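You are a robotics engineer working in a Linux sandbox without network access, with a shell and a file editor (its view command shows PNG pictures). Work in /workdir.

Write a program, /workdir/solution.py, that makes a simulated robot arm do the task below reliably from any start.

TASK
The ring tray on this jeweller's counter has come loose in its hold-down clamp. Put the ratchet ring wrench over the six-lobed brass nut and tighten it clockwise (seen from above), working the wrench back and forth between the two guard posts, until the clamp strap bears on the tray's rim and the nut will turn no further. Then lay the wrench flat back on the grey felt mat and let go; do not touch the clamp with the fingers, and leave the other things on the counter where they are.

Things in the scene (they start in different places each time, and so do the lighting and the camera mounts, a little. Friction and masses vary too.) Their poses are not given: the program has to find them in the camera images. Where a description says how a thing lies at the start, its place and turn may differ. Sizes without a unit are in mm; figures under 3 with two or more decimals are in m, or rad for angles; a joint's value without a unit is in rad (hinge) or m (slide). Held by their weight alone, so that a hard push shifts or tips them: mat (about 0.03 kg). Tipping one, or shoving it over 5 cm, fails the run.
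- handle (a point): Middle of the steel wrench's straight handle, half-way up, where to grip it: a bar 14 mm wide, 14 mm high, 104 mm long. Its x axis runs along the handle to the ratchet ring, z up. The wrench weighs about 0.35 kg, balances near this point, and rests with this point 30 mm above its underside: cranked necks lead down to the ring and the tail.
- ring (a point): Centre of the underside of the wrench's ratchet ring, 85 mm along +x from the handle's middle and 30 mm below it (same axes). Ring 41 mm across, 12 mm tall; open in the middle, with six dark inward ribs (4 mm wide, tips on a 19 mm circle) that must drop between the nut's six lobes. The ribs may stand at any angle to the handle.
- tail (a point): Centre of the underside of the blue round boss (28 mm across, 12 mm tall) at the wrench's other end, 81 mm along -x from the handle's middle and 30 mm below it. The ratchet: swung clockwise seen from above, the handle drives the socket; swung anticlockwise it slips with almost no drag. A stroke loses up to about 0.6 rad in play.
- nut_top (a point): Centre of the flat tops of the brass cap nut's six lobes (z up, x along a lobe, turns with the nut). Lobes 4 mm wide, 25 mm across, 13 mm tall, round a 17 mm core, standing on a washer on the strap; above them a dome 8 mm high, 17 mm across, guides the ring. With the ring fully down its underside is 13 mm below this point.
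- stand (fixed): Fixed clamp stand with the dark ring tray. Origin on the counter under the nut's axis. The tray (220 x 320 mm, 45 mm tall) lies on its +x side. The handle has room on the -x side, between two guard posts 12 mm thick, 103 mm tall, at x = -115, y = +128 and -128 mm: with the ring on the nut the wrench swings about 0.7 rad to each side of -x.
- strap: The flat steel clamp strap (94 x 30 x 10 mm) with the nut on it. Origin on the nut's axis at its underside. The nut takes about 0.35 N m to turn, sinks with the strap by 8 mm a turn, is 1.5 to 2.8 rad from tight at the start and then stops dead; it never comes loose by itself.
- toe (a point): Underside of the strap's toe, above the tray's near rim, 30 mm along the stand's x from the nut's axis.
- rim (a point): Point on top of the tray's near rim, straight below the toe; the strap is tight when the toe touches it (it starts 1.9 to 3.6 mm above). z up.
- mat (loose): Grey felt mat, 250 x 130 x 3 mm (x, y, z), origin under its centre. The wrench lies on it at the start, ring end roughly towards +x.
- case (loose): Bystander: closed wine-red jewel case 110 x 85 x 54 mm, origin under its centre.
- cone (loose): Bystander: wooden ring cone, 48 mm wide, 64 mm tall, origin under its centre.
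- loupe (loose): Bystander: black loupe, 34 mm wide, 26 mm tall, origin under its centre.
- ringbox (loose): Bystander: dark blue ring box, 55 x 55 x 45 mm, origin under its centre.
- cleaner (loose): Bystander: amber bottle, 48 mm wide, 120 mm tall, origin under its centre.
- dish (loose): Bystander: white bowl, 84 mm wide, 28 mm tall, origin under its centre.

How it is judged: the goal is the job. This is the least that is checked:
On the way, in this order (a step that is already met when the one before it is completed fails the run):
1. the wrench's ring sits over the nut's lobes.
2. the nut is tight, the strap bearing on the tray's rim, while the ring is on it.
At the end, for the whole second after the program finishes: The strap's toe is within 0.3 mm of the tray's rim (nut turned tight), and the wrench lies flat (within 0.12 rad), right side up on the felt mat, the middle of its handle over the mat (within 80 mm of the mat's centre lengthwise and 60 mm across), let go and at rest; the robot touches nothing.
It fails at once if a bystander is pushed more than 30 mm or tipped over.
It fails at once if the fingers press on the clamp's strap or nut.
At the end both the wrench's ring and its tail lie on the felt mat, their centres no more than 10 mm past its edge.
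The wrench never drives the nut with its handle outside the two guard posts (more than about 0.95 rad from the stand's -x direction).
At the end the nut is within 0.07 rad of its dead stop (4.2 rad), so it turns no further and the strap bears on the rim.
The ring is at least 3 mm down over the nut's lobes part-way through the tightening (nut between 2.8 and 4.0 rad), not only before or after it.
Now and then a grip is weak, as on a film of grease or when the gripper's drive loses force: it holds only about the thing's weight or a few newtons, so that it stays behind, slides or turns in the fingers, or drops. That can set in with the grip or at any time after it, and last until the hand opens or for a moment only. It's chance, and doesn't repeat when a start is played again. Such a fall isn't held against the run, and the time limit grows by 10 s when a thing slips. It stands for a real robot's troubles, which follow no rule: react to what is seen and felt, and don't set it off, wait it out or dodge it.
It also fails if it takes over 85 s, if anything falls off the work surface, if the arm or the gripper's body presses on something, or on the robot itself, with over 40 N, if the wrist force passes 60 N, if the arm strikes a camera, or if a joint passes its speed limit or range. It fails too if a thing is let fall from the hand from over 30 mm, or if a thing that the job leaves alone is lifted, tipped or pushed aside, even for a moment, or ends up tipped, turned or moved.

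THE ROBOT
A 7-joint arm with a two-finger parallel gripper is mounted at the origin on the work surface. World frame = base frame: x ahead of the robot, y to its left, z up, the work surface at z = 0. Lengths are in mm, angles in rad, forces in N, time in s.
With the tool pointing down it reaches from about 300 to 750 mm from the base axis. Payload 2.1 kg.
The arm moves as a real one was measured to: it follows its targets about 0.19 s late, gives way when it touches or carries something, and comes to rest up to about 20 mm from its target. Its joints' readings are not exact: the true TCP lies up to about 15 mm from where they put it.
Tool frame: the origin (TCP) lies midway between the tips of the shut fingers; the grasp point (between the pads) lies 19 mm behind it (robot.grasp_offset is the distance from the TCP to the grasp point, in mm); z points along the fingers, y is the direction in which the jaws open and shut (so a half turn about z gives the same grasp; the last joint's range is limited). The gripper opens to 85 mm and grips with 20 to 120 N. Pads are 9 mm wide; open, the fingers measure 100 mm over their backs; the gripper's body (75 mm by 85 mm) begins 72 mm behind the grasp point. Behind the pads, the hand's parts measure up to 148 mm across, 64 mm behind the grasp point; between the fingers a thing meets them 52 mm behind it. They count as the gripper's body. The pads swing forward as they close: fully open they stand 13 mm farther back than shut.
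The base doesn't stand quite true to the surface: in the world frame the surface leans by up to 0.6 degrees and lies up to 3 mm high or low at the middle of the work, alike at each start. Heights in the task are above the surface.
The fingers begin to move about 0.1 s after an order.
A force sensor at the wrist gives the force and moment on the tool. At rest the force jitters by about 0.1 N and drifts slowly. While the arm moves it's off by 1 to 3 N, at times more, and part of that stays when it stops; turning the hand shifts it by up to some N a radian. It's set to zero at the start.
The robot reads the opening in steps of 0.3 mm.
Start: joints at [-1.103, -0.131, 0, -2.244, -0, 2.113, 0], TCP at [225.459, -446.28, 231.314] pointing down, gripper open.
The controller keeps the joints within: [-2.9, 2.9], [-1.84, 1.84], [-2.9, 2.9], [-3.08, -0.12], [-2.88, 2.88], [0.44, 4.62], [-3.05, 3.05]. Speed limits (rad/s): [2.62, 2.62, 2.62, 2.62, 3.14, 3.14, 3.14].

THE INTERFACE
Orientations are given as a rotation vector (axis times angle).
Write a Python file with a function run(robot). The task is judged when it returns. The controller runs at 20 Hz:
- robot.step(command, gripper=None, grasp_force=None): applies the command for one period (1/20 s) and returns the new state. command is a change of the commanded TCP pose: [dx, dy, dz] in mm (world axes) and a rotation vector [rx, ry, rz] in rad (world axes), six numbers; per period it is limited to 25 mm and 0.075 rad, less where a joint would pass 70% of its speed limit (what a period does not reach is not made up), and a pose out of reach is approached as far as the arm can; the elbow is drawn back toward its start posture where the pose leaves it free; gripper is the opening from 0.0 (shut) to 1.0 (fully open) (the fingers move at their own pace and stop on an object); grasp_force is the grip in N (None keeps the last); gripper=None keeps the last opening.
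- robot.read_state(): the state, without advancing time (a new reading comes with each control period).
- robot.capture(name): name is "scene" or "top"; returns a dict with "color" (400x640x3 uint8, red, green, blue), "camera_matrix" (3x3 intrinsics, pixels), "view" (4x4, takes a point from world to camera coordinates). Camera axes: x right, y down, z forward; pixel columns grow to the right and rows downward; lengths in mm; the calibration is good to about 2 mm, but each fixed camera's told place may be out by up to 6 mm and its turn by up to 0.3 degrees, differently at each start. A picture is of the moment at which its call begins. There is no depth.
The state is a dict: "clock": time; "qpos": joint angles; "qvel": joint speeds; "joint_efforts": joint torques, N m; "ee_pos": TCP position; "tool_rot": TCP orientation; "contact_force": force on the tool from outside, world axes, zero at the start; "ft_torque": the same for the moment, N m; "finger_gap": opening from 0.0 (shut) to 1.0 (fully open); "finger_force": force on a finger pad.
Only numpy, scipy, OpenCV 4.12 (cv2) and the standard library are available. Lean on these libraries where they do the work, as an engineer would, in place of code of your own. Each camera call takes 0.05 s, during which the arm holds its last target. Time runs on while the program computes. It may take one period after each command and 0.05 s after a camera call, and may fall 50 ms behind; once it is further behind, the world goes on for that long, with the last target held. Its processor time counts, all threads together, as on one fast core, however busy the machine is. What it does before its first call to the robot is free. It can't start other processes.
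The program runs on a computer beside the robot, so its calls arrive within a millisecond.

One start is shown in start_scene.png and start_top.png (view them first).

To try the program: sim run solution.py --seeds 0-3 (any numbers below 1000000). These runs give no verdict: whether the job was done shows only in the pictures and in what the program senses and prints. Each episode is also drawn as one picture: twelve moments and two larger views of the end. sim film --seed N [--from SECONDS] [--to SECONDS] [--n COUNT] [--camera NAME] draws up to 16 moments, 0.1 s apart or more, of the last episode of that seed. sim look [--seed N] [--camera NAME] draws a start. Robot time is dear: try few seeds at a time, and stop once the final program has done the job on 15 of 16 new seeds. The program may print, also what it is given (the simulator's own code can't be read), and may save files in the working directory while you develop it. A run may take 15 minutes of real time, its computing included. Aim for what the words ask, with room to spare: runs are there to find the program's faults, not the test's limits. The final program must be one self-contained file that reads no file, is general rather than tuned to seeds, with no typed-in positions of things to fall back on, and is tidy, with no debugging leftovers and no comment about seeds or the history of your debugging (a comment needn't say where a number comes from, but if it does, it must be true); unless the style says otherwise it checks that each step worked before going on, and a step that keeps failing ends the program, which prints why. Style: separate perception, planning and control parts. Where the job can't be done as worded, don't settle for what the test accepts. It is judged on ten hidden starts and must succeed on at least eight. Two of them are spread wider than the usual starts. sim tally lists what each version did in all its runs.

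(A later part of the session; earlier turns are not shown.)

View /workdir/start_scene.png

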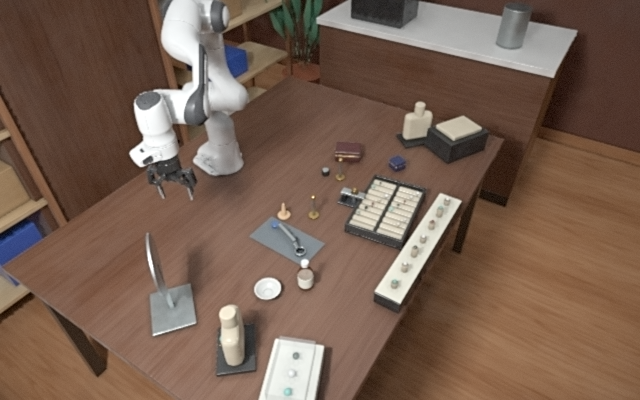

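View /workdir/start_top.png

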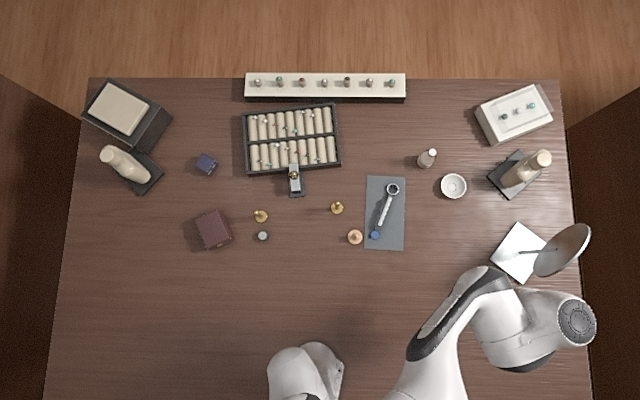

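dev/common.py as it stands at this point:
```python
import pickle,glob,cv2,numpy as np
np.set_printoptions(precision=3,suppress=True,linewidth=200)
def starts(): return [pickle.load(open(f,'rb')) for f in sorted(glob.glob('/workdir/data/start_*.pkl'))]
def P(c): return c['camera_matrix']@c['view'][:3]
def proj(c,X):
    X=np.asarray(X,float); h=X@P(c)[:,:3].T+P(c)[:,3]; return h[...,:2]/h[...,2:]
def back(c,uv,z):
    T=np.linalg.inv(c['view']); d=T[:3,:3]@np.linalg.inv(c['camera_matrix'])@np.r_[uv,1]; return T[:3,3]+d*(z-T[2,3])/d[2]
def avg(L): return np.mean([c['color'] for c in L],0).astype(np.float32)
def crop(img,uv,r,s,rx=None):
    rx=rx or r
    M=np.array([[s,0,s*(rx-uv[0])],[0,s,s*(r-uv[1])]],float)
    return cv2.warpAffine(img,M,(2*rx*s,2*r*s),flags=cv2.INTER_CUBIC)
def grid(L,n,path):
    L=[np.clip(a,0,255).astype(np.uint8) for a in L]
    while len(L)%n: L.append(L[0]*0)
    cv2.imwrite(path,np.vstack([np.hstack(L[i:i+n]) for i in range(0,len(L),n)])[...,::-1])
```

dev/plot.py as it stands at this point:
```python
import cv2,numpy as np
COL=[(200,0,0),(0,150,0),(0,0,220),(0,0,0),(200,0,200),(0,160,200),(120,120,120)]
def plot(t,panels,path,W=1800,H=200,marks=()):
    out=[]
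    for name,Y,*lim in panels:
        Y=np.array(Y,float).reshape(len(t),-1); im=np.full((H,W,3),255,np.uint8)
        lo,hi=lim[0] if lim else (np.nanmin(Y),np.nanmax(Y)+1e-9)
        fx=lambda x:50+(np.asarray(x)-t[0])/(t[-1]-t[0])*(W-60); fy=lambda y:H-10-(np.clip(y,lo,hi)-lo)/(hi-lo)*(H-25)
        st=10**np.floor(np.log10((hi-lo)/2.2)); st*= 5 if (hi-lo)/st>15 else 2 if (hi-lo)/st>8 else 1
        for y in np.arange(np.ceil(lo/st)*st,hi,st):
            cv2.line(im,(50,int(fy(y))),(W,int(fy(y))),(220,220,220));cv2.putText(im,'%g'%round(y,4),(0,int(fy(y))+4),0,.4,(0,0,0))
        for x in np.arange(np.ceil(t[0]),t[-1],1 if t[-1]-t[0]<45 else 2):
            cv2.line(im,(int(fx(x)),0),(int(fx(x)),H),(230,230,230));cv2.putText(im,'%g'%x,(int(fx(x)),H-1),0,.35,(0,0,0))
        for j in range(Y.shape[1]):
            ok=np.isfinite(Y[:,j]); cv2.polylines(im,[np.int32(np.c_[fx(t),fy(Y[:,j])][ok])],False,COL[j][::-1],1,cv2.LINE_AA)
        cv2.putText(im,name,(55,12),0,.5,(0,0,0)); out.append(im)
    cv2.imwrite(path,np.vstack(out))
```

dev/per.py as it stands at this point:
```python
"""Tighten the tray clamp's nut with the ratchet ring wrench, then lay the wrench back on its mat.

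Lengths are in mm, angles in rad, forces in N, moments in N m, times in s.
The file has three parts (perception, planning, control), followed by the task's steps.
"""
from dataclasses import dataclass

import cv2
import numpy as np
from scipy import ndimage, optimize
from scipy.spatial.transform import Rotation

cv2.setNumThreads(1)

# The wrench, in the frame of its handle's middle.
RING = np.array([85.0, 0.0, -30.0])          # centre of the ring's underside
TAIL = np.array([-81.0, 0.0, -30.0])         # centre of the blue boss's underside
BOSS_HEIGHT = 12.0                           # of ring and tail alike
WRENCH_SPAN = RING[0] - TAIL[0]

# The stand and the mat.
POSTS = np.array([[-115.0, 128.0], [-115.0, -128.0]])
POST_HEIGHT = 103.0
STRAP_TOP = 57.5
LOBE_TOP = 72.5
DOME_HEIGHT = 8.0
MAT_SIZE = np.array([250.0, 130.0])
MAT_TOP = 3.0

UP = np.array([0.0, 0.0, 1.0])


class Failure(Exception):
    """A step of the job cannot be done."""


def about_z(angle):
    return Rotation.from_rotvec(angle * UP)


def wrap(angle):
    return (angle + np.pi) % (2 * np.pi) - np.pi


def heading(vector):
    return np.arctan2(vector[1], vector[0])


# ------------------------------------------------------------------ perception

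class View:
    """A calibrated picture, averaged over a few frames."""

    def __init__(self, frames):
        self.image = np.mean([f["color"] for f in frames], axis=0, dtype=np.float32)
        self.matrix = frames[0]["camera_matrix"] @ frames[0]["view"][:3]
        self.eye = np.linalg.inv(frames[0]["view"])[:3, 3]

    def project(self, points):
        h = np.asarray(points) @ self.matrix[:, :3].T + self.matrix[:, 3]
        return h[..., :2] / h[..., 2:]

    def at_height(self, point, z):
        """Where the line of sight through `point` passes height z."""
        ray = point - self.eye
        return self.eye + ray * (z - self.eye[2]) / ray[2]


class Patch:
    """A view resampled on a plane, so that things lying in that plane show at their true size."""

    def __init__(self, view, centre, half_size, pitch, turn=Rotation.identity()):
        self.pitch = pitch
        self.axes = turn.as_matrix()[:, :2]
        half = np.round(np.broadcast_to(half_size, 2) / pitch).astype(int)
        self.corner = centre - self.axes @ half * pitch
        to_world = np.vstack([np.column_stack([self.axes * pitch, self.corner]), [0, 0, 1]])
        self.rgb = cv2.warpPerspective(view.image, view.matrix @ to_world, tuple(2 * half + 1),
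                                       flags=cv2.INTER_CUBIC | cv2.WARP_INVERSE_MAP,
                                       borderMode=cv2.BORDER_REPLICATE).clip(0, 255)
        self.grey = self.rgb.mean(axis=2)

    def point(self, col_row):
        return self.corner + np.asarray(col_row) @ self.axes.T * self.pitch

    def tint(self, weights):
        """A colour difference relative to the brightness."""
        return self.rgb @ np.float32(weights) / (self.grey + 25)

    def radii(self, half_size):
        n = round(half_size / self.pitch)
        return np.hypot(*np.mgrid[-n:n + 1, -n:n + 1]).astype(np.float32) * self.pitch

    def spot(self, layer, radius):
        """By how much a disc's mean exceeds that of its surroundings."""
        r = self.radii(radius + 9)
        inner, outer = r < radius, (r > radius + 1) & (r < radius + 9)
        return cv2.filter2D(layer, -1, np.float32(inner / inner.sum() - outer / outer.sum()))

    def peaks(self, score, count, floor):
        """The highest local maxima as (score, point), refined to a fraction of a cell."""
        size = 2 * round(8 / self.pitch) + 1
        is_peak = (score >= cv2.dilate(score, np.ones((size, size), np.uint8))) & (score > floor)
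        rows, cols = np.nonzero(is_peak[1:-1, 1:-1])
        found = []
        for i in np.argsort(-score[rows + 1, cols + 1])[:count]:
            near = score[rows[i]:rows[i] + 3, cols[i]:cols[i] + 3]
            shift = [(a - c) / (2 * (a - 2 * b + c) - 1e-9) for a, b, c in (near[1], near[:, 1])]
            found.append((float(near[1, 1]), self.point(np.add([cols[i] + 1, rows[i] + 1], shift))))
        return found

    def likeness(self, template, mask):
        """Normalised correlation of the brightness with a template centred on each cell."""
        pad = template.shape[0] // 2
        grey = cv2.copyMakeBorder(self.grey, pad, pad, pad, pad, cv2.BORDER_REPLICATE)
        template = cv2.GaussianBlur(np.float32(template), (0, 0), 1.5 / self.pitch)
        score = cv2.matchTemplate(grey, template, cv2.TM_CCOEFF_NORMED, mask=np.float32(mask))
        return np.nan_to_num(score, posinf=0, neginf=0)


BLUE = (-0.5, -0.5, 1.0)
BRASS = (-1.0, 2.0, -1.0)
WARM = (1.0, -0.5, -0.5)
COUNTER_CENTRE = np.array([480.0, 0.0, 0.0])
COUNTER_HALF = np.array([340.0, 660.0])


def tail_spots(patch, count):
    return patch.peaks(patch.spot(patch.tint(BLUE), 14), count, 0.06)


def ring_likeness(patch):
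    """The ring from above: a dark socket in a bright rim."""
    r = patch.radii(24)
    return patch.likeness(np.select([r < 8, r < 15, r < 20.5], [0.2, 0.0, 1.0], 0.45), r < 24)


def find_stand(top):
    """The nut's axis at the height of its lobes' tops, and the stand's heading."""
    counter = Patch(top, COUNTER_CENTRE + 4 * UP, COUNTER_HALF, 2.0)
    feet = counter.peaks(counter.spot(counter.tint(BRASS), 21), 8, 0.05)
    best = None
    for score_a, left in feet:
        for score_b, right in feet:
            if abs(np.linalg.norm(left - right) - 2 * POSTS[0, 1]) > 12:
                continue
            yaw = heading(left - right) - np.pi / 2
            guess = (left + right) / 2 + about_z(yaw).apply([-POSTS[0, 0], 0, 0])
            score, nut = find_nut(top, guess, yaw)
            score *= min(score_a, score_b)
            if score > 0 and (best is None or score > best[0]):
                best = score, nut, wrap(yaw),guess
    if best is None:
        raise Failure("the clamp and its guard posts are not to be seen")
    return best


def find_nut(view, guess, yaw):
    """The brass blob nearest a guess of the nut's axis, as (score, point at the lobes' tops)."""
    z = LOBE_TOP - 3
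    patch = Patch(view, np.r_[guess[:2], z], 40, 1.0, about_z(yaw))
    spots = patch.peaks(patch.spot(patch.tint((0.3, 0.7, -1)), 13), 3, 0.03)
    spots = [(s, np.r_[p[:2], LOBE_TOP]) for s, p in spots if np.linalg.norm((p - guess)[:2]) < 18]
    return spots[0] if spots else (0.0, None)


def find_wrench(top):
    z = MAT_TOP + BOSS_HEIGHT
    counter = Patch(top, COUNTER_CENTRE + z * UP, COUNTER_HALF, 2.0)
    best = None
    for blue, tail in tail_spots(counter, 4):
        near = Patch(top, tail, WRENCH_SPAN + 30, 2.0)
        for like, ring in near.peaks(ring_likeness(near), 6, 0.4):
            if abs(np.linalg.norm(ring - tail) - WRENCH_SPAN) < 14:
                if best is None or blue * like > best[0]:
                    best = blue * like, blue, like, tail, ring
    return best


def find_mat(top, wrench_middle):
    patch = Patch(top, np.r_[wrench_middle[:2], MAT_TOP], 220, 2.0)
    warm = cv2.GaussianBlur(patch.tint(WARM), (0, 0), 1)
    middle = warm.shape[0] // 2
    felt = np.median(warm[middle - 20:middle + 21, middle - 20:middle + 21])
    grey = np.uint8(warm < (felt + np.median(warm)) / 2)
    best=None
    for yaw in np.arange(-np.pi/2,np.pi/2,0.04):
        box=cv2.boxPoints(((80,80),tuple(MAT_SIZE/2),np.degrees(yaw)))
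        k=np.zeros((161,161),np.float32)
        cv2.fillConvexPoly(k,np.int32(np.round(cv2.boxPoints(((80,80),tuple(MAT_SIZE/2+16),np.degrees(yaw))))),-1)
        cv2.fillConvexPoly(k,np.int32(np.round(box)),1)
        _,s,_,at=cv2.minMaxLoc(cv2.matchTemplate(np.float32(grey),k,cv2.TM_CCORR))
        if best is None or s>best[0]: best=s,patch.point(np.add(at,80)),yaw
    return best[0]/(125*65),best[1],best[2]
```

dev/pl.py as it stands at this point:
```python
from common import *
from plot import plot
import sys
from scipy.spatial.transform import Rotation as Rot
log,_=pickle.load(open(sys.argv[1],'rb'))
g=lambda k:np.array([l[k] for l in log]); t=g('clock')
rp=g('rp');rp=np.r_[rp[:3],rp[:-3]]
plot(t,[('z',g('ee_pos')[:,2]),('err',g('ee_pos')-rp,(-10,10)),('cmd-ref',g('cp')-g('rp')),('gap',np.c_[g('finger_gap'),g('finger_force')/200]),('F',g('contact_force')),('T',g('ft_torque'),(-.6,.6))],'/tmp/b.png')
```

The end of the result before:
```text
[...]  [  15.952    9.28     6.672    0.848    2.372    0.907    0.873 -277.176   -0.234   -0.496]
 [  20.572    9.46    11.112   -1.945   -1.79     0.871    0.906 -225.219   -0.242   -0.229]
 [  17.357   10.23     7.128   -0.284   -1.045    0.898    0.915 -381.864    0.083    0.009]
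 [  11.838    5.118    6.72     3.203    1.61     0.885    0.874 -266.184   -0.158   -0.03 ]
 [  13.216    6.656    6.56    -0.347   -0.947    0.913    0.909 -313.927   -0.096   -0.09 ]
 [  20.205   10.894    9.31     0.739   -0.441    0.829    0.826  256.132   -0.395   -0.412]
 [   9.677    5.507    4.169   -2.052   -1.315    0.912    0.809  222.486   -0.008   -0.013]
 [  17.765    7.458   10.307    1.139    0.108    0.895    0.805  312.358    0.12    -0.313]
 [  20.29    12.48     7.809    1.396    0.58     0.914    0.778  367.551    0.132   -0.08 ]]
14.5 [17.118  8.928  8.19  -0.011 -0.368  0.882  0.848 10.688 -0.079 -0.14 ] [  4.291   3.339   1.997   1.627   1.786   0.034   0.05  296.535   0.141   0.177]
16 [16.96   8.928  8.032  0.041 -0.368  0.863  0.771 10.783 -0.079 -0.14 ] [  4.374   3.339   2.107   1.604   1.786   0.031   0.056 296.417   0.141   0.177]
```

```bash
cd /workdir; cat > solution.py <<'E'
"""Tighten the tray clamp's nut with the ratchet ring wrench, then lay the wrench back on its mat.

Three parts (perception, planning, control) are followed by the job that strings them together.
Lengths are in mm, angles in rad, forces in N, moments in N m and times in s.

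A pose is the array [x, y, z, yaw, pitch] of a frame with x along the wrench towards its ring and
z up; a positive pitch dips the ring. The hand's frame has its origin at the TCP, the wrench's at
the middle of its handle.
"""
import copy
from collections import deque
from dataclasses import dataclass

import cv2
import numpy as np
from scipy.spatial.transform import Rotation

cv2.setNumThreads(1)

UP = np.array([0.0, 0.0, 1.0])
LEVEL = Rotation.identity()

RING = np.array([85.0, 0.0, -30.0])      # centre of the ring's underside, in the wrench's frame
TAIL = np.array([-81.0, 0.0, -30.0])     # the same for the blue boss
BOSS_HEIGHT = 12.0
HANDLE_HEIGHT = 30.0
RING_MARK = RING + 13 * UP               # the points that the detectors report
TAIL_MARK = TAIL + 6 * UP

POST_BACK, POST_SIDE = 115.0, 128.0      # the guard posts, from the nut's axis
FOOT_HEIGHT = 4.0
LOBE_TOP = 72.5
LOBE_HEIGHT = 13.0
DOME_HEIGHT = 8.0

MAT_SIZE = np.array([250.0, 130.0])
MAT_TOP = 3.0


class Failure(Exception):
    """The job cannot go on."""


class Setback(Exception):
    """A step went wrong in a way that taking hold of the wrench afresh may put right."""


def wrap(angle):
    return (angle + np.pi) % (2 * np.pi) - np.pi


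def heading(vector):
    return np.arctan2(vector[1], vector[0])


def turn(yaw, pitch=0.0):
    return Rotation.from_euler("ZY", [yaw, pitch])


def point_of(pose, local):
    """Where a point given in a pose's frame lies."""
    return pose[:3] + turn(*pose[3:]).apply(local)


def pose_with(local, at, yaw, pitch=0.0):
    """The pose that puts its point `local` at the place `at`."""
    return np.r_[at - turn(yaw, pitch).apply(local), yaw, pitch]


# ---------------------------------------------------------------------------------- perception

BLUE = (-0.5, -0.5, 1.0)
BRASS = (-1.0, 2.0, -1.0)
YELLOW = (0.3, 0.7, -1.0)
WARM = (1.0, -0.5, -0.5)
COUNTER_CENTRE = np.array([480.0, 0.0, 0.0])     # the part of the counter that is searched
COUNTER_HALF = np.array([340.0, 660.0])


class View:
    """A calibrated picture, averaged over its frames."""

    def __init__(self, frames, shift=(0.0, 0.0)):
        self.image = np.mean([f["color"] for f in frames], axis=0, dtype=np.float32)
        intrinsics = np.array(frames[0]["camera_matrix"], float)
        intrinsics[:2, 2] += shift
        self.matrix = intrinsics @ frames[0]["view"][:3]
        self.eye = np.linalg.inv(frames[0]["view"])[:3, 3]

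    def project(self, points):
        h = np.asarray(points) @ self.matrix[:, :3].T + self.matrix[:, 3]
        return h[..., :2] / h[..., 2:]

    def at_height(self, point, z):
        """Where the line of sight through a point passes height z."""
        ray = point - self.eye
        return self.eye + ray * (z - self.eye[2]) / ray[2]


class Patch:
    """A view resampled on a plane, so that things lying in that plane show at their true size."""

    def __init__(self, view, centre, half_size, cell, plane=LEVEL):
        self.cell = cell
        self.axes = plane.as_matrix()[:, :2]
        self.sight = plane.inv().apply(centre - view.eye)
        half = np.round(np.broadcast_to(half_size, 2) / cell).astype(int)
        self.corner = centre - self.axes @ half * cell
        to_world = np.vstack([np.column_stack([self.axes * cell, self.corner]), [0, 0, 1]])
        self.rgb = cv2.warpPerspective(view.image, view.matrix @ to_world, tuple(2 * half + 1),
                                       flags=cv2.INTER_CUBIC | cv2.WARP_INVERSE_MAP,
                                       borderMode=cv2.BORDER_REPLICATE).clip(0, 255)
        self.grey = self.rgb.mean(axis=2)

    def point(self, col_row):
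        return self.corner + np.asarray(col_row) @ self.axes.T * self.cell

    def tint(self, weights):
        """A colour difference relative to the brightness."""
        return self.rgb @ np.float32(weights) / (self.grey + 25)

    def _kernel_grid(self, half_size):
        n = round(half_size / self.cell)
        y, x = np.mgrid[-n:n + 1, -n:n + 1] * self.cell
        return x, y

    def spot_score(self, weights, radius):
        """By how much the tint of a disc exceeds that of its surroundings."""
        r = np.hypot(*self._kernel_grid(radius + 9))
        inner, outer = r < radius, (r > radius + 1) & (r < radius + 9)
        return cv2.filter2D(self.tint(weights), -1, inner / inner.sum() - outer / outer.sum())

    def ring_score(self):
        """Partial correlation with a dark socket in a lighter rim.

        Even shading across the ring and whatever shows through its hole are discounted.
        """
        x, y = self._kernel_grid(22)
        r = np.hypot(x, y)
        slant = -self.sight[:2] / abs(self.sight[2]) * BOSS_HEIGHT
        hole = (r < 10.5) & (np.hypot(x - slant[0], y - slant[1]) < 10.5)
        hole, rim = (cv2.GaussianBlur(np.float64(m), (0, 0), 2 / self.cell) for m in (hole, r >= 14))
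        inside = r < 20
        layers = [np.ones_like(r), x, y] + [hole] * bool(hole.any()) + [rim]
        basis, scales = np.linalg.qr(np.column_stack([layer[inside] for layer in layers]))
        kernels = np.zeros((len(layers),) + r.shape)
        kernels[:, inside] = (basis * np.sign(np.diag(scales))).T
        grey = self.grey - self.grey.mean()
        *discounted, match = (cv2.filter2D(grey, -1, k) for k in kernels)
        variance = cv2.filter2D(grey ** 2, -1, np.float64(inside)) - np.sum(np.square(discounted), 0)
        return match / np.sqrt(np.maximum(variance, 0) + 16 * inside.sum()).astype(np.float32)

    def peaks(self, score, floor, count):
        """The highest local maxima as (score, point), refined to a fraction of a cell."""
        size = 2 * round(8 / self.cell) + 1
        is_peak = (score >= cv2.dilate(score, np.ones((size, size), np.uint8))) & (score > floor)
        rows, cols = np.nonzero(is_peak[1:-1, 1:-1])
        found = []
        for i in np.argsort(-score[rows + 1, cols + 1])[:count]:
            near = score[rows[i]:rows[i] + 3, cols[i]:cols[i] + 3]
            shift = [(a - c) / (2 * (a - 2 * b + c) - 1e-9) for a, b, c in (near[1], near[:, 1])]
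            found.append((float(near[1, 1]), self.point(np.add([cols[i] + 1, rows[i] + 1], shift))))
        return found


def _within(peaks, guess, reach):
    return [(score, point) for score, point in peaks if np.linalg.norm(point - guess) < reach]


def spots_near(view, guess, reach, weights, radius, floor):
    """Tinted discs within reach of a guess, as (score, point) and best first."""
    patch = Patch(view, guess, reach + radius + 10, 1.0 if reach < 50 else 2.0)
    return _within(patch.peaks(patch.spot_score(weights, radius), floor, 6), guess, reach)


def tails_near(view, guess, reach):
    return spots_near(view, guess, reach, BLUE, 14, 0.04)


def rings_near(view, guess, reach, plane=LEVEL):
    patch = Patch(view, guess, reach + 24, 1.0 if reach < 50 else 2.0, plane)
    return _within(patch.peaks(patch.ring_score(), 0.55, 6), guess, reach)


@dataclass
class Stand:
    nut: np.ndarray      # on the nut's axis, level with the tops of its lobes
    yaw: float

    def feet(self):
        return [np.r_[self.nut[:2], FOOT_HEIGHT] + turn(self.yaw).apply([-POST_BACK, side, 0])
                for side in (POST_SIDE, -POST_SIDE)]


def find_stand(top):
    """Two brass feet the right distance apart, with the brass nut where it belongs."""
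    counter = Patch(top, COUNTER_CENTRE + FOOT_HEIGHT * UP, COUNTER_HALF, 2.0)
    feet = counter.peaks(counter.spot_score(BRASS, 21), 0.04, 10)
    stands = []
    for score_left, left in feet:
        for score_right, right in feet:
            yaw = wrap(heading(left - right) - np.pi / 2)
            if abs(np.linalg.norm(left - right) - 2 * POST_SIDE) > 12 or abs(yaw) > np.pi / 2:
                continue
            guess = (left + right) / 2 + turn(yaw).apply([POST_BACK, 0, 0])
            guess[2] = LOBE_TOP - LOBE_HEIGHT / 2
            for score, nut in spots_near(top, guess, 12, YELLOW, 13, 0.03)[:1]:
                stands.append((score * min(score_left, score_right), Stand(np.r_[nut[:2], LOBE_TOP], yaw)))
    if not stands:
        raise Failure("the clamp and its guard posts are not to be seen")
    return max(stands, key=lambda s: s[0])[1]


def scene_shift(scene, stand):
    """The shift in pixels that makes the scene camera agree with the top one about the stand."""
    seen = [(score, scene.project(point) - scene.project(foot)) for foot in stand.feet()
            for score, point in spots_near(scene, foot, 35, BRASS, 21, 0.02)[:1]]
    if not seen:
        raise Failure("the scene camera sees neither guard post")
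    best = max(seen, key=lambda s: s[0])[1]
    return np.mean([shift for _, shift in seen if np.linalg.norm(shift - best) < 1.5], axis=0)


def find_wrench_ends(top):
    """The ring and the blue boss, a wrench's length apart, placed as if they lay on the mat."""
    counter = Patch(top, COUNTER_CENTRE + (MAT_TOP + BOSS_HEIGHT) * UP, COUNTER_HALF, 2.0)
    rings = counter.peaks(counter.ring_score(), 0.55, 40)
    tails = counter.peaks(counter.spot_score(BLUE, 14), 0.025, 20)
    span = RING[0] - TAIL[0]
    pairs = [(roundness ** 3 * min(blueness, 0.1) * _bar_score(top, tail, ring), ring, tail)
             for roundness, ring in rings for blueness, tail in tails
             if 0.88 < np.linalg.norm(ring - tail) / span < 1.1]
    score, ring, tail = max(pairs, key=lambda p: p[0], default=(0, None, None))
    if score < 0.004:
        return None
    ring = (rings_near(top, ring, 6) or [(0, ring)])[0][1]
    return ring, tail


def _bar_score(top, tail, ring):
    """From 0 to 1: how much of the way between two points a grey bar stands out."""
    middle = (tail + ring) / 2 + (HANDLE_HEIGHT - 5) * UP
    patch = Patch(top, middle, (40, 20), 2.0, turn(heading(ring - tail)))
    bar, sides = patch.grey[8:13].mean(axis=0), patch.grey[[2, 3, 17, 18]].mean(axis=0)
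    is_grey = np.abs(patch.tint(WARM)[8:13].mean(axis=0)) < 0.15
    return np.mean(is_grey * np.clip(0.3 + 4 * np.abs(bar - sides) / (sides + 25), 0, 1))


def wrench_through(ring, tail):
    """The wrench's pose from its two marks."""
    axis = ring - tail
    pitch = np.arctan2(*(RING_MARK - TAIL_MARK)[[2, 0]]) - np.arctan2(axis[2], np.hypot(*axis[:2]))
    return pose_with(RING_MARK, ring, heading(axis), pitch)


def flat_wrench(top, ends):
    """The pose of a wrench that lies on the mat."""
    base = MAT_TOP + HANDLE_HEIGHT
    return wrench_through(top.at_height(ends[0], base + RING_MARK[2]),
                          top.at_height(ends[1], base + TAIL_MARK[2]))


def propped_wrench(top, scene, ends):
    """The pose of a wrench that may lie on other things, or None if the scene camera misses it."""
    marks = []
    for end, search in zip(ends, (rings_near, tails_near)):
        ray = (end - top.eye) / np.linalg.norm(end - top.eye)
        for _, point in search(scene, top.at_height(end, 55.0), 85):
            other = (point - scene.eye) / np.linalg.norm(point - scene.eye)
            lengths, *_ = np.linalg.lstsq(np.column_stack([ray, -other]), scene.eye - top.eye, rcond=None)
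            mark = top.eye + ray * lengths[0]
            if np.linalg.norm(mark - scene.eye - other * lengths[1]) < 8 and mark[2] > -10:
                marks.append(mark)
                break
    return wrench_through(*marks) if len(marks) == 2 else None


def find_mat(top, wrench):
    """The mat's pose: the rectangle round the wrench that is greyest against the wooden counter."""
    patch = Patch(top, np.r_[wrench[:2], MAT_TOP], 240, 3.0)
    warm = cv2.GaussianBlur(patch.tint(WARM), (0, 0), 0.8)
    n = warm.shape[0] // 2
    felt = np.median(warm[n - 12:n + 13, n - 12:n + 13])
    grey = np.float32(warm < (felt + np.median(warm)) / 2)
    y, x = np.mgrid[-54:55, -54:55] * patch.cell
    fits = []
    for yaw in np.arange(-np.pi / 2, np.pi / 2, 0.04):
        beyond = np.maximum(np.abs(x * np.cos(yaw) + y * np.sin(yaw)) - MAT_SIZE[0] / 2,
                            np.abs(y * np.cos(yaw) - x * np.sin(yaw)) - MAT_SIZE[1] / 2)
        kernel = np.select([beyond < 0, beyond < 15], [1, -1], 0) / np.sum(beyond < 0)
        _, score, _, at = cv2.minMaxLoc(cv2.matchTemplate(grey, np.float32(kernel), cv2.TM_CCORR))
        fits.append((score, np.r_[patch.point(np.add(at, 54)), yaw, 0.0]))
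    score, mat = max(fits, key=lambda f: f[0])
    if score < 0.55:
        raise Failure("the mat is not to be seen under the wrench")
    return mat


class Hold:
    """Kalman estimate of how the wrench sits in the hand, and of the error in the arm's readings.

    The state is: that error as the top camera sees it (x, y, z, yaw), the place of the handle's
    middle between the pads (ahead of the TCP, above it) and the wrench's pitch in the hand.
    """
    AHEAD, DEPTH, PITCH = 4, 5, 6

    def __init__(self):
        self.state = np.zeros(7)
        self.cov = np.diag(np.square([8.0, 8.0, 8.0, 0.012, 0.0, 0.0, 0.0]))

    @property
    def offset(self):
        """What to add to the arm's position readings to get the top camera's coordinates."""
        return self.state[:3]

    @property
    def depth(self):
        return self.state[self.DEPTH]

    @property
    def pitch(self):
        return self.state[self.PITCH]

    def in_hand(self, local, state=None):
        """A point of the wrench in the hand's frame."""
        *_, yaw, ahead, depth, pitch = self.state if state is None else state
        return turn(yaw, pitch).apply(local) + [ahead, 0.0, depth]

    def in_world(self, reading, local, state=None):
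        """A point of the wrench in the world, given the hand's position and rotation as read."""
        state = self.state if state is None else state
        return reading[0] + state[:3] + reading[1].apply(self.in_hand(local, state))

    def wrench(self, reading):
        return wrench_through(self.in_world(reading, RING_MARK), self.in_world(reading, TAIL_MARK))

    def touched(self, read_height, true_height):
        self.state[2] = true_height - read_height
        self._forget([2], [2.0])

    def grasped(self, reading, wrench):
        """Start afresh from a grip on a wrench whose pose was known."""
        position, rotation = reading
        self._forget([4, 5, 6], [20.0, 1.5, 0.015])
        ahead, _, depth = rotation.inv().apply(wrench[:3] - position - self.offset)
        self.state[4:] = ahead, depth, wrench[4] - rotation.as_euler("ZYX")[1]
        along = turn(wrench[3]).apply([1.0, 0.0, 0.0])
        self._update(lambda state: [along @ (self.in_world(reading, np.zeros(3), state) - wrench[:3])], [3.0])
        self.drift([3.0, 3.0, 3.0])

    def drift(self, spread):
        """Allow for the readings' error being different in another part of the workspace."""
        self.cov[:3, :3] += np.diag(np.square(spread))

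    def loosened(self):
        """A copy that allows for the wrench having slid or turned in the fingers."""
        other = copy.deepcopy(self)
        other.cov[4:, 4:] += np.diag(np.square([15.0, 10.0, 0.4]))
        return other

    def correct(self, view, reading, sightings, blur):
        """Take in (wrench point, where it was seen) pairs; returns the worst misfit in pixels."""
        def misfit(state):
            return np.concatenate([view.project(self.in_world(reading, local, state)) - view.project(seen)
                                   for local, seen in sightings])
        self._update(misfit, np.full(2 * len(sightings), blur))
        return np.abs(misfit(self.state)).max()

    def _forget(self, indices, spread):
        self.cov[indices, :] = self.cov[:, indices] = 0.0
        self.cov[indices, indices] = np.square(spread)

    def _update(self, misfit, spread):
        prior = state = self.state
        for _ in range(3):
            value = np.asarray(misfit(state))
            slope = np.column_stack([(misfit(state + step) - value) / 1e-4 for step in np.eye(7) * 1e-4])
            gain = self.cov @ slope.T @ np.linalg.inv(slope @ self.cov @ slope.T + np.diag(np.square(spread)))
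            state = prior - gain @ (value + slope @ (prior - state))
        self.state, self.cov = state, self.cov - gain @ slope @ self.cov


def see_held_wrench(scene, reading, hold):
    """Find both ends of the held wrench, even if it has slipped.

    Returns the sightings and the hold that explains them, or None if they are not to be seen.
    """
    for _, tail in tails_near(scene, hold.in_world(reading, TAIL_MARK), 90)[:2]:
        trial = hold.loosened()
        trial.correct(scene, reading, [(TAIL_MARK, tail)], 0.4)
        plane = turn(*trial.wrench(reading)[3:])
        for _, ring in rings_near(scene, trial.in_world(reading, RING_MARK), 30, plane):
            sightings = [(TAIL_MARK, tail), (RING_MARK, ring)]
            trial = hold.loosened()
            if trial.correct(scene, reading, sightings, 0.4) < 1.5:
                return sightings, trial
    return None


# ------------------------------------------------------------------------------------ planning

GRIP_DEPTH = 19.0        # of the handle's middle behind the fingertips
CARRY_HEIGHT = 135.0     # of the wrench's underside: above the posts and the bottle
SWING = 0.6              # to each side; the tail would meet a post at 0.72
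SEAT_ANGLE = 0.5
WRIST_RANGE = 2.95       # of the hand's yaw about the direction in which the arm reaches out


def reachable_yaw(position, yaw):
    """The nearest yaw that the last joint allows; the jaws turn the wrench through the rest."""
    outward = heading(position)
    return outward + np.clip(wrap(yaw - outward), -WRIST_RANGE, WRIST_RANGE)


def grasp_pose(wrench, hold):
    """The hand's pose for gripping the handle at its balance point."""
    return pose_with(GRIP_DEPTH * UP, wrench[:3] - hold.offset, reachable_yaw(wrench, wrench[3]), wrench[4])


def carry_pose(hold, local, at, yaw, pitch=0.0):
    """The hand's pose that brings the wrench's point `local` to `at`, at that yaw and pitch."""
    return pose_with(hold.in_hand(local), at - hold.offset, yaw, pitch - hold.pitch)


def show_pose(hold, stand, eye):
    """Near the nut, leaning back so that the ring comes out from under the wrist for the top camera."""
    yaw = stand.yaw + SEAT_ANGLE
    ring = stand.nut + turn(stand.yaw).apply([-45.0, 55.0, 0.0])
    ring[0] = max(ring[0], 560.0)            # any nearer and the elbow could not fold far enough
    ring[2] = CARRY_HEIGHT + 40
    sight = turn(yaw).inv().apply(ring - eye)
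    lean = np.arctan2(sight[0], -sight[2]) + 0.15
    return carry_pose(hold, RING, ring, yaw, hold.pitch - lean)


def path(start, goal, speed):
    """A pose for each control period, swinging round the base and easing in and out."""
    a, b = (np.r_[np.hypot(*pose[:2]), heading(pose), pose[2:]] for pose in (start, goal))
    seconds = max(np.linalg.norm(goal[:3] - start[:3]) / speed, abs(goal[3] - start[3]) / 0.9,
                  abs(goal[4] - start[4]) / 0.45, 0.4)
    u = np.linspace(0, 1, int(np.ceil(seconds / PERIOD)) + 1)[1:, None]
    radius, outward, *rest = (a + u * u * (3 - 2 * u) * (b - a)).T
    return np.column_stack([radius * np.cos(outward), radius * np.sin(outward), *rest])


def sweep(start, goal, rate):
    """An angle for each control period, at a steady rate between short ramps."""
    steady = np.ones(max(1, round(abs(goal - start) / rate / PERIOD)))
    speeds = np.convolve(steady, np.ones(5))
    return start + (goal - start) * np.cumsum(speeds) / speeds.sum()


def lies_on_mat(wrench, mat):
    ends = turn(mat[3]).inv().apply(point_of(wrench, [RING, TAIL]) - mat[:3])
    return bool(np.all(np.abs(ends[:, :2]) < MAT_SIZE / 2 - 5))


# ------------------------------------------------------------------------------------- control

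PERIOD = 0.05
POINT_DOWN = Rotation.from_rotvec([np.pi, 0.0, 0.0])     # the tool's frame in the hand's
OPENING = 0.75
TIP_SETBACK = 6.0        # how far the fingertips stand behind the TCP at that opening
GRIP_FORCE = 120.0
BUMP_FORCE = 30.0


class Arm:
    """Makes the hand follow poses, trimming out the arm's friction and sag."""

    def __init__(self, robot):
        self.robot = robot
        self.state = robot.read_state()
        self.forces = deque([self.state["contact_force"]], maxlen=20)
        self.moments = deque([self.state["ft_torque"]], maxlen=20)
        self.sent = self.reading()
        self.target = np.r_[self.sent[0], self.sent[1].as_euler("ZYX")[:2]]
        self.recent = deque([self.target] * 6, maxlen=6)
        self.trim = np.zeros(6)
        self.opening = 1.0
        self.carrying = False

    def reading(self):
        return np.array(self.state["ee_pos"]), Rotation.from_rotvec(self.state["tool_rot"]) * POINT_DOWN.inv()

    def yaw(self):
        return self.target[3] + wrap(self.reading()[1].as_euler("ZYX")[0] - self.target[3])

    def force(self, periods):
        return np.mean(list(self.forces)[-periods:], axis=0)

    def moment(self, periods):
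        return np.mean(list(self.moments)[-periods:], axis=0)

    def capture(self, camera, count):
        """Frames of a camera, and the reading that goes with the first of them."""
        self.state = self.robot.read_state()
        return [self.robot.capture(camera) for _ in range(count)], self.reading()

    def _error(self):
        """The hand's lag behind where the recent targets should have brought it by now."""
        due = np.mean(list(self.recent)[:-1], axis=0)
        position, rotation = self.reading()
        return np.r_[due[:3] - position, (turn(*due[3:]) * rotation.inv()).as_rotvec()]

    def tick(self, target, servo=(1, 1, 1, 1, 1, 1)):
        """One period towards a pose. Along the axes not under servo the arm stays compliant."""
        error = self._error() * servo
        pace = np.linalg.norm((target - self.recent[0]) * [1, 1, 1, 100, 100]) / (6 * PERIOD)
        self.trim += 0.2 * error / (1 + (pace / 40) ** 2)
        self.trim = np.clip(self.trim, -np.repeat([35, 0.12], 3), np.repeat([35, 0.12], 3))
        correction = self.trim + 0.6 * error
        position = target[:3] + correction[:3]
        rotation = Rotation.from_rotvec(correction[3:]) * turn(*target[3:])
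        move, spin = position - self.sent[0], (rotation * self.sent[1].inv()).as_rotvec()
        move /= max(1.0, np.linalg.norm(move) / 20)
        spin /= max(1.0, np.linalg.norm(spin) / 0.074)
        self.sent = self.sent[0] + move, Rotation.from_rotvec(spin) * self.sent[1]
        self.target = np.array(target)
        self.recent.append(self.target)
        self.state = self.robot.step(np.r_[move, spin], self.opening, GRIP_FORCE)
        self.forces.append(self.state["contact_force"])
        self.moments.append(self.state["ft_torque"])
        if self.carrying and self.state["finger_gap"] < 0.04:
            self.carrying = False
            raise Setback("the wrench slipped out of the fingers")

    def stay(self, seconds, **how):
        for _ in range(round(seconds / PERIOD)):
            self.tick(self.target, **how)

    def take_stock(self):
        """Make the place where the hand has ended up its target, without moving it."""
        position = self.reading()[0]
        self.trim[:3] = self.sent[0] - position
        self.target = np.r_[position, self.target[3:]]
        self.recent.extend([self.target] * 6)

    def move(self, goal, speed=180.0):
        for pose in path(self.target, goal, speed):
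            self.tick(pose)
            if np.linalg.norm(self.force(2)) > BUMP_FORCE:
                self.take_stock()
                self.trim[:3] = 0.0
                raise Setback("the hand ran into something")

    def rise_to(self, height, speed=150.0):
        if height > self.target[2]:
            self.move(np.r_[self.target[:2], height, self.target[3:]], speed)

    def settle(self, tolerance, patience=1.2):
        self.stay(0.35)
        for _ in range(round(patience / PERIOD)):
            if np.linalg.norm(self._error()[:3]) < tolerance and np.abs(self.state["qvel"][3:]).max() < 0.03:
                return
            self.tick(self.target)

    def feel_down(self, travel, speed, push):
        """Go down until something bears the hand up; returns the height read there, or None."""
        free = self.force(5)[2]
        for _ in range(round(travel / speed / PERIOD)):
            height = self.state["ee_pos"][2]
            self.tick(self.target - np.r_[0, 0, speed * PERIOD, 0, 0])
            stalled = height - self.state["ee_pos"][2] < 0.5 * speed * PERIOD
            if self.force(2)[2] - free > (push if stalled else 3 * push):
                self.take_stock()
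                return self.state["ee_pos"][2]
        return None

    def close(self):
        """Grip, and tell whether something of the handle's width is held firmly."""
        self.opening = 0.0
        self.stay(0.75, servo=(0, 0, 0, 0, 0, 0))
        self.take_stock()
        self.carrying = 0.05 < self.state["finger_gap"] < 0.22 and self.grips_firmly()
        return self.carrying

    def grips_firmly(self):
        return self.state["finger_force"] > GRIP_FORCE / 3

    def release(self):
        self.carrying = False
        for self.opening in np.linspace(self.state["finger_gap"], 0.4, 6):
            self.tick(self.target, servo=(0, 0, 0, 0, 0, 0))
        self.opening = OPENING
        self.stay(0.3)


class RingOnNut:
    """Swings the wrench about its ring, which is pressed lightly down and gives way to the nut."""
    PRESS = 3.0
    STALL_TORQUE = 0.85

    def __init__(self, arm, hold, free_force, free_moment):
        self.arm = arm
        self.free_force, self.free_moment = free_force, free_moment
        self.rehold(hold)

    def rehold(self, hold):
        self.hold = hold
        self.lever = hold.in_hand(RING)
        self.centre = point_of(self.arm.target, self.lever)

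    def load(self, periods):
        return self.arm.force(periods) - self.free_force

    def torque(self, periods):
        """The nut's resistance to clockwise turning."""
        lever = self.arm.reading()[1].apply(self.lever) / 1000
        return (self.arm.moment(periods) - self.free_moment - np.cross(lever, self.load(periods)))[2]

    def height(self):
        """Of the ring's underside over the tops of the lobes, were the hold rigid."""
        return self.hold.in_world(self.arm.reading(), RING)[2] - LOBE_TOP

    def tick(self, yaw, rise=None, touching=True):
        load = self.load(2)
        if touching:
            self.centre[:2] += np.clip(0.15 * load[:2], -0.8, 0.8)
        if rise is None:
            deepest = self.height() < -LOBE_HEIGHT - 8
            rise = np.clip(0.25 * (load[2] - self.PRESS), 0.0 if deepest else -0.8, 1.0)
        self.centre[2] += rise
        pitch = self.arm.target[4] + np.clip(-self.hold.pitch - self.arm.target[4], -0.012, 0.012)
        servo = (0, 0, 0, 1, 1, 0) if touching else (1, 1, 0, 1, 1, 1)
        self.arm.tick(pose_with(self.lever, self.centre, yaw, pitch), servo)

    def lower(self):
        """Let the ring down until it rests on something."""
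        heights = deque(maxlen=10)
        touching = False
        for _ in range(round(6 / PERIOD)):
            touching = touching or (self.load(3)[2] > 1.5 and self.height() < DOME_HEIGHT + 8)
            self.tick(self.arm.target[3], touching=touching)
            heights.append(self.height())
            if touching and self.load(5)[2] > 0.75 * self.PRESS and np.ptp(heights) < 0.6:
                return

    def swing(self, yaw, rate):
        for angle in sweep(self.arm.target[3], yaw, rate):
            self.tick(angle)

    def drive(self, yaw, rate):
        """A clockwise stroke. Returns whether it stalled, and through what angle the nut resisted."""
        driven = 0.0
        for angle in np.r_[sweep(self.arm.target[3], yaw, rate), [yaw] * 3]:
            before = self.arm.yaw()
            self.tick(angle)
            if self.torque(3) > 0.2:
                driven += before - self.arm.yaw()
            if self.torque(2) > self.STALL_TORQUE:
                return True, driven
        return False, driven

    def lift(self):
        """Draw the ring off the nut, rocking it if it binds."""
        yaw = self.arm.target[3]
        for i in range(round(5 / PERIOD)):
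            binds = self.load(2)[2] < -8
            self.tick(yaw + 0.06 * binds * np.sin(i / 2), rise=0.0 if binds else 1.6)
            if self.height() > DOME_HEIGHT + 6:
                self.arm.take_stock()
                return
        raise Failure("the ring is stuck on the nut")


# ----------------------------------------------------------------------------------------- job

class Job:
    def __init__(self, robot):
        self.arm = Arm(robot)
        self.home = self.arm.target
        self.hold = Hold()
        self.shift = (0.0, 0.0)
        top, _ = self.look("top", 3)
        self.eye = top.eye
        self.stand = find_stand(top)
        self.shift = scene_shift(self.look("scene", 3)[0], self.stand)
        ends = find_wrench_ends(top)
        if ends is None:
            raise Failure("the wrench is not to be seen")
        self.wrench = flat_wrench(top, ends)
        self.mat = find_mat(top, self.wrench)

    def say(self, text):
        print(f"{self.arm.state['clock']:5.1f} s  {text}")

    def look(self, camera, count):
        frames, reading = self.arm.capture(camera, count)
        return View(frames, self.shift if camera == "scene" else (0.0, 0.0)), reading

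    def pick_up(self):
        arm, hold = self.arm, self.hold
        arm.opening = OPENING
        grasp = grasp_pose(self.wrench, hold)
        arm.move(grasp + np.r_[0, 0, CARRY_HEIGHT, 0, 0], 220)
        arm.move(grasp + np.r_[0, 0, 10, 0, 0], 130)
        arm.settle(3.0, 0.3)
        touch = arm.feel_down(60, 30, 3.5)
        hold.touched(touch + TIP_SETBACK, MAT_TOP)
        arm.move(grasp_pose(self.wrench, hold), 60)
        arm.settle(2.0, 0.4)
        arm.close()
        hold.grasped(arm.reading(), self.wrench)
        self.say(f"grasped {hold.state}")
        arm.rise_to(arm.target[2] + CARRY_HEIGHT, 120)

    def check_hold(self, count=2):
        scene, reading = self.look("scene", count)
        seen = see_held_wrench(scene, reading, self.hold)
        if seen is None:
            self.say("unseen")
            return
        sightings, moved = seen
        self.say(f"moved {moved.state - self.hold.state}")
        return scene, reading, sightings

    def seat(self):
        arm, hold, stand = self.arm, self.hold, self.stand
        yaw = stand.yaw + SEAT_ANGLE
        arm.move(carry_pose(hold, RING, np.r_[stand.nut[:2], CARRY_HEIGHT], yaw))
        arm.settle(5.0, 0.3)
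        seen = self.check_hold()
        if seen: self.say(f"{hold.correct(*seen, 0.5):.2f} {hold.state}")
        arm.move(show_pose(hold, stand, self.eye))
        arm.settle(5.0, 0.5)
        top, reading = self.look("top", 2)
        rings = rings_near(top, hold.in_world(reading, RING_MARK), 25, turn(*hold.wrench(reading)[3:]))
        self.say(f"top {[(round(s, 2), p - hold.in_world(reading, RING_MARK)) for s, p in rings]}")
        hold.correct(top, reading, [(RING_MARK, rings[0][1])], 0.2)
        self.say(f"{hold.state}")
        arm.move(carry_pose(hold, RING, stand.nut + 28 * UP, yaw))
        arm.settle(3.0, 0.5)
        seen = self.check_hold()
        if seen: self.say(f"{hold.correct(*seen, 0.5):.2f} {hold.state}")
        arm.move(carry_pose(hold, RING, stand.nut + 20 * UP, yaw))
        arm.settle(1.5, 0.6)
        self.ring = RingOnNut(arm, hold, arm.force(8), arm.moment(8))
        self.ring.lower()
        self.say(f"lowered {hold.in_world(arm.reading(), RING) - stand.nut}")

    def tighten(self):
        ring, stand, arm = self.ring, self.stand, self.arm
        stalls = 0
        for stroke in range(9):
            stalled, driven = ring.drive(stand.yaw - SWING, 0.55)
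            self.say(f"stroke {stalled} {driven:.2f} at {arm.yaw() - stand.yaw:.2f} {self.hold.in_world(arm.reading(), RING) - stand.nut}")
            stalls = stalls + 1 if stalled else 0
            if stalls == 2:
                break
            ring.swing(stand.yaw + 0.1, 1.0)
            self.check_hold(1)
            ring.swing(stand.yaw + SWING, 1.0)
        ring.swing(arm.yaw() + 0.2, 0.8)
        self.say(f"backed {self.hold.in_world(arm.reading(), RING) - stand.nut}")

    def lay_down(self):
        arm, hold = self.arm, self.hold
        self.ring.lift()
        arm.rise_to(arm.target[2] + CARRY_HEIGHT - hold.in_world(arm.reading(), RING)[2])
        self.check_hold()
        middle = (RING + TAIL) / 2
        arm.move(carry_pose(hold, middle, self.mat[:3] + CARRY_HEIGHT * UP, self.mat[3]))
        arm.move(carry_pose(hold, middle, self.mat[:3] + 20 * UP, self.mat[3]), 130)
        arm.settle(3.0, 0.3)
        touch = arm.feel_down(50, 25, 4.0)
        self.say(f"down {hold.wrench(arm.reading())}")
        arm.release()
        arm.rise_to(CARRY_HEIGHT + 30)
        arm.move(self.home, 250)
        top, _ = self.look("top", 2)
        wrench = flat_wrench(top, find_wrench_ends(top))
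        self.say(f"{wrench} {self.mat} {lies_on_mat(wrench, self.mat)}")


def run(robot):
    np.set_printoptions(precision=3, suppress=True, linewidth=200)
    job = Job(robot)
    job.pick_up()
    job.seat()
    job.tighten()
    job.lay_down()
E
cat > dev/t7.py <<'E'
from common import *
import sys,time; sys.path.insert(0,'/workdir')
import solution as S
for d in starts():
    t=time.time(); top=S.View(d['top']); sc=S.View(d['scene'])
    st=S.find_stand(top); sh=S.scene_shift(sc,st); e=S.find_wrench_ends(top); w=S.flat_wrench(top,e); m=S.find_mat(top,w); t=time.time()-t
    p=S.propped_wrench(top,S.View(d['scene'],sh),e)
    print(st.nut[:2],round(st.yaw,2),sh,w,m[[0,1,3]],S.lies_on_mat(w,m),None if p is None else p-w,round(t,2))
E
cd dev; python3 t7.py
cat > wrap.py <<'E'
"""dev wrapper: runs solution.py, logging states and pictures; FAULT may inject hand openings"""
import sys,pickle,time,traceback,numpy as np
sys.path.insert(0,'/workdir')
import solution as S
class Rec:
    def __init__(s,r,fault=None): s.r=r;s.log=[];s.pics=[];s.grasp_offset=r.grasp_offset;s.fault=fault;s.st=None
    def read_state(s): s.st=s.r.read_state(); return s.st
    def step(s,c,g=None,f=None):
        if s.fault: g,f=s.fault(s,g,f)
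        s.st=s.r.step(c,g,f); s.log.append(dict(s.st,cmd=np.array(c),g=g)); return s.st
    def capture(s,n):
        c=s.r.capture(n); s.pics.append((n,s.st,c)); return c
def go(robot,fault=None,main=None):
    np.set_printoptions(precision=3,suppress=True,linewidth=200)
    r=Rec(robot,fault)
    try: (main or S.run)(r)
    except Exception: print(traceback.format_exc())
    name='data/run_%d.pkl'%(time.time()*1000%1e9); pickle.dump((r.log,r.pics),open(name,'wb')); print(name)
def run(robot): go(robot)
E
cat > pr.py <<'E'
from common import *
from plot import plot
import sys
from scipy.spatial.transform import Rotation as Rot
log,_=pickle.load(open('/workdir/'+sys.argv[1],'rb'))
a,b=(float(x) for x in sys.argv[2:4]) if len(sys.argv)>2 else (0,999)
log=[l for l in log if a<=l['clock']<=b]
g=lambda k:np.array([l[k] for l in log]); t=g('clock')
H=Rot.from_rotvec(g('tool_rot'))*Rot.from_rotvec([np.pi,0,0]); eu=H.as_euler('ZYX'); ring=g('ee_pos')+H.apply([85,0,-11])
F=g('contact_force');T=g('ft_torque');tau=T[:,2]-np.cross(H.apply([.085,0,0]),F)[:,2]
plot(t,[('yaw,pitch,roll',eu),('ring xy',ring[:,:2]-np.median(ring[:,:2],0),(-12,12)),('ring z',ring[:,2],(np.median(ring[:,2])-12,np.median(ring[:,2])+35)),('gap,ff',np.c_[g('finger_gap'),g('finger_force')/600],(0,.3)),('F',F),('Tz,tau',np.c_[T[:,2],tau]),('Txy hand',H.inv().apply(T)[:,:2],(-1.5,1.5))],'/tmp/b.png',H=180)
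E
```

```text
[520.984  91.647] -0.02 [0.092 0.952] [ 498.894 -210.752   32.969   -2.866   -0.   ] [ 489.894 -216.752    0.149] True [ 0.903 -0.932 -6.565 -0.005 -0.028] 0.21
[527.021  75.277] 0.19 [-1.479 -3.023] [450.301 364.987  32.998   3.013  -0.   ] [444.301 400.987  -0.171] True [ 0.333  0.583 -1.692  0.006 -0.016] 0.17
[537.189  28.353] -0.16 [-0.481 -2.77 ] [ 499.676 -214.217   32.953    2.918   -0.001] [ 490.676 -226.217   -0.131] True [ 0.307 -0.483 -3.448 -0.001 -0.006] 0.17
[573.548  63.506] -0.05 [-0.028 -0.449] [ 482.466 -201.676   33.005    3.054    0.   ] [ 488.466 -204.676    0.029] True [ 0.011 -0.095 -0.801  0.     0.003] 0.17
[634.962  -3.399] -0.2 [-0.253 -1.903] [451.266 379.252  32.995   0.214  -0.   ] [466.266 373.252  -0.051] True [-0.95  -0.825  1.821 -0.005 -0.017] 0.17
[531.993 -42.292] 0.08 [-0.558 -0.051] [508.523 345.167  32.926  -0.353  -0.001] [526.523 330.167  -0.091] True [-0.08  -0.395  1.136  0.002  0.007] 0.16
[526.233  80.861] 0.08 [ 0.15  -0.734] [ 414.73  -272.964   32.994   -0.049   -0.   ] [ 417.73  -272.964    0.149] True [ 0.156 -0.111 -0.59  -0.     0.003] 0.16
[566.649  69.194] 0.03 [-1.496 -2.125] [ 478.307 -225.815   32.984    0.008   -0.   ] [ 493.307 -237.815   -0.011] True [-0.496 -0.219 -1.45   0.004 -0.024] 0.17
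[615.461  28.626] -0.1 [ 1.145 -1.884] [ 509.293 -418.009   32.992    0.441   -0.   ] [ 512.293 -418.009    0.109] True [ 0.143 -0.283 -0.911  0.001 -0.003] 0.17
[635.333 -17.485] 0.03 [1.453 1.819] [ 427.445 -266.625   32.988    0.007   -0.   ] [ 412.445 -272.625   -0.131] True [ 0.159 -0.108 -0.569 -0.001  0.003] 0.17
[483.02   39.427] -0.13 [-1.072  0.063] [ 527.235 -313.384   32.989   -0.006   -0.   ] [ 539.235 -319.384    0.149] True [ 0.769 -0.582 -2.721 -0.001  0.003] 0.16
[547.884 -55.546] 0.12 [ 2.357 -1.136] [503.364 258.328  32.984  -0.028  -0.   ] [524.364 288.328  -0.051] True [-0.627 -0.17   0.71  -0.004 -0.015] 0.16
[514.011 -74.111] 0.05 [0.1   2.708] [471.993 233.068  33.021  -0.128   0.   ] [456.993 239.068   0.109] True [-0.41  -0.744  3.288  0.002  0.007] 0.16
[494.024  67.151] -0.13 [-0.94  -0.033] [527.381 361.45   32.948  -0.099  -0.001] [542.381 376.45   -0.051] True [ 0.294  0.043 -0.199  0.003  0.008] 0.17
[621.146  28.718] -0.18 [ 0.761 -0.179] [380.189 322.926  33.023  -0.127   0.   ] [362.189 337.926  -0.051] True [-0.339 -0.057  0.326 -0.004 -0.013] 0.16
[485.888 -80.539] -0.08 [-0.102 -1.211] [516.453 365.211  32.99    3.117  -0.   ] [510.453 341.211  -0.131] True [-0.111 -0.473  1.375 -0.     0.001] 0.16
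```

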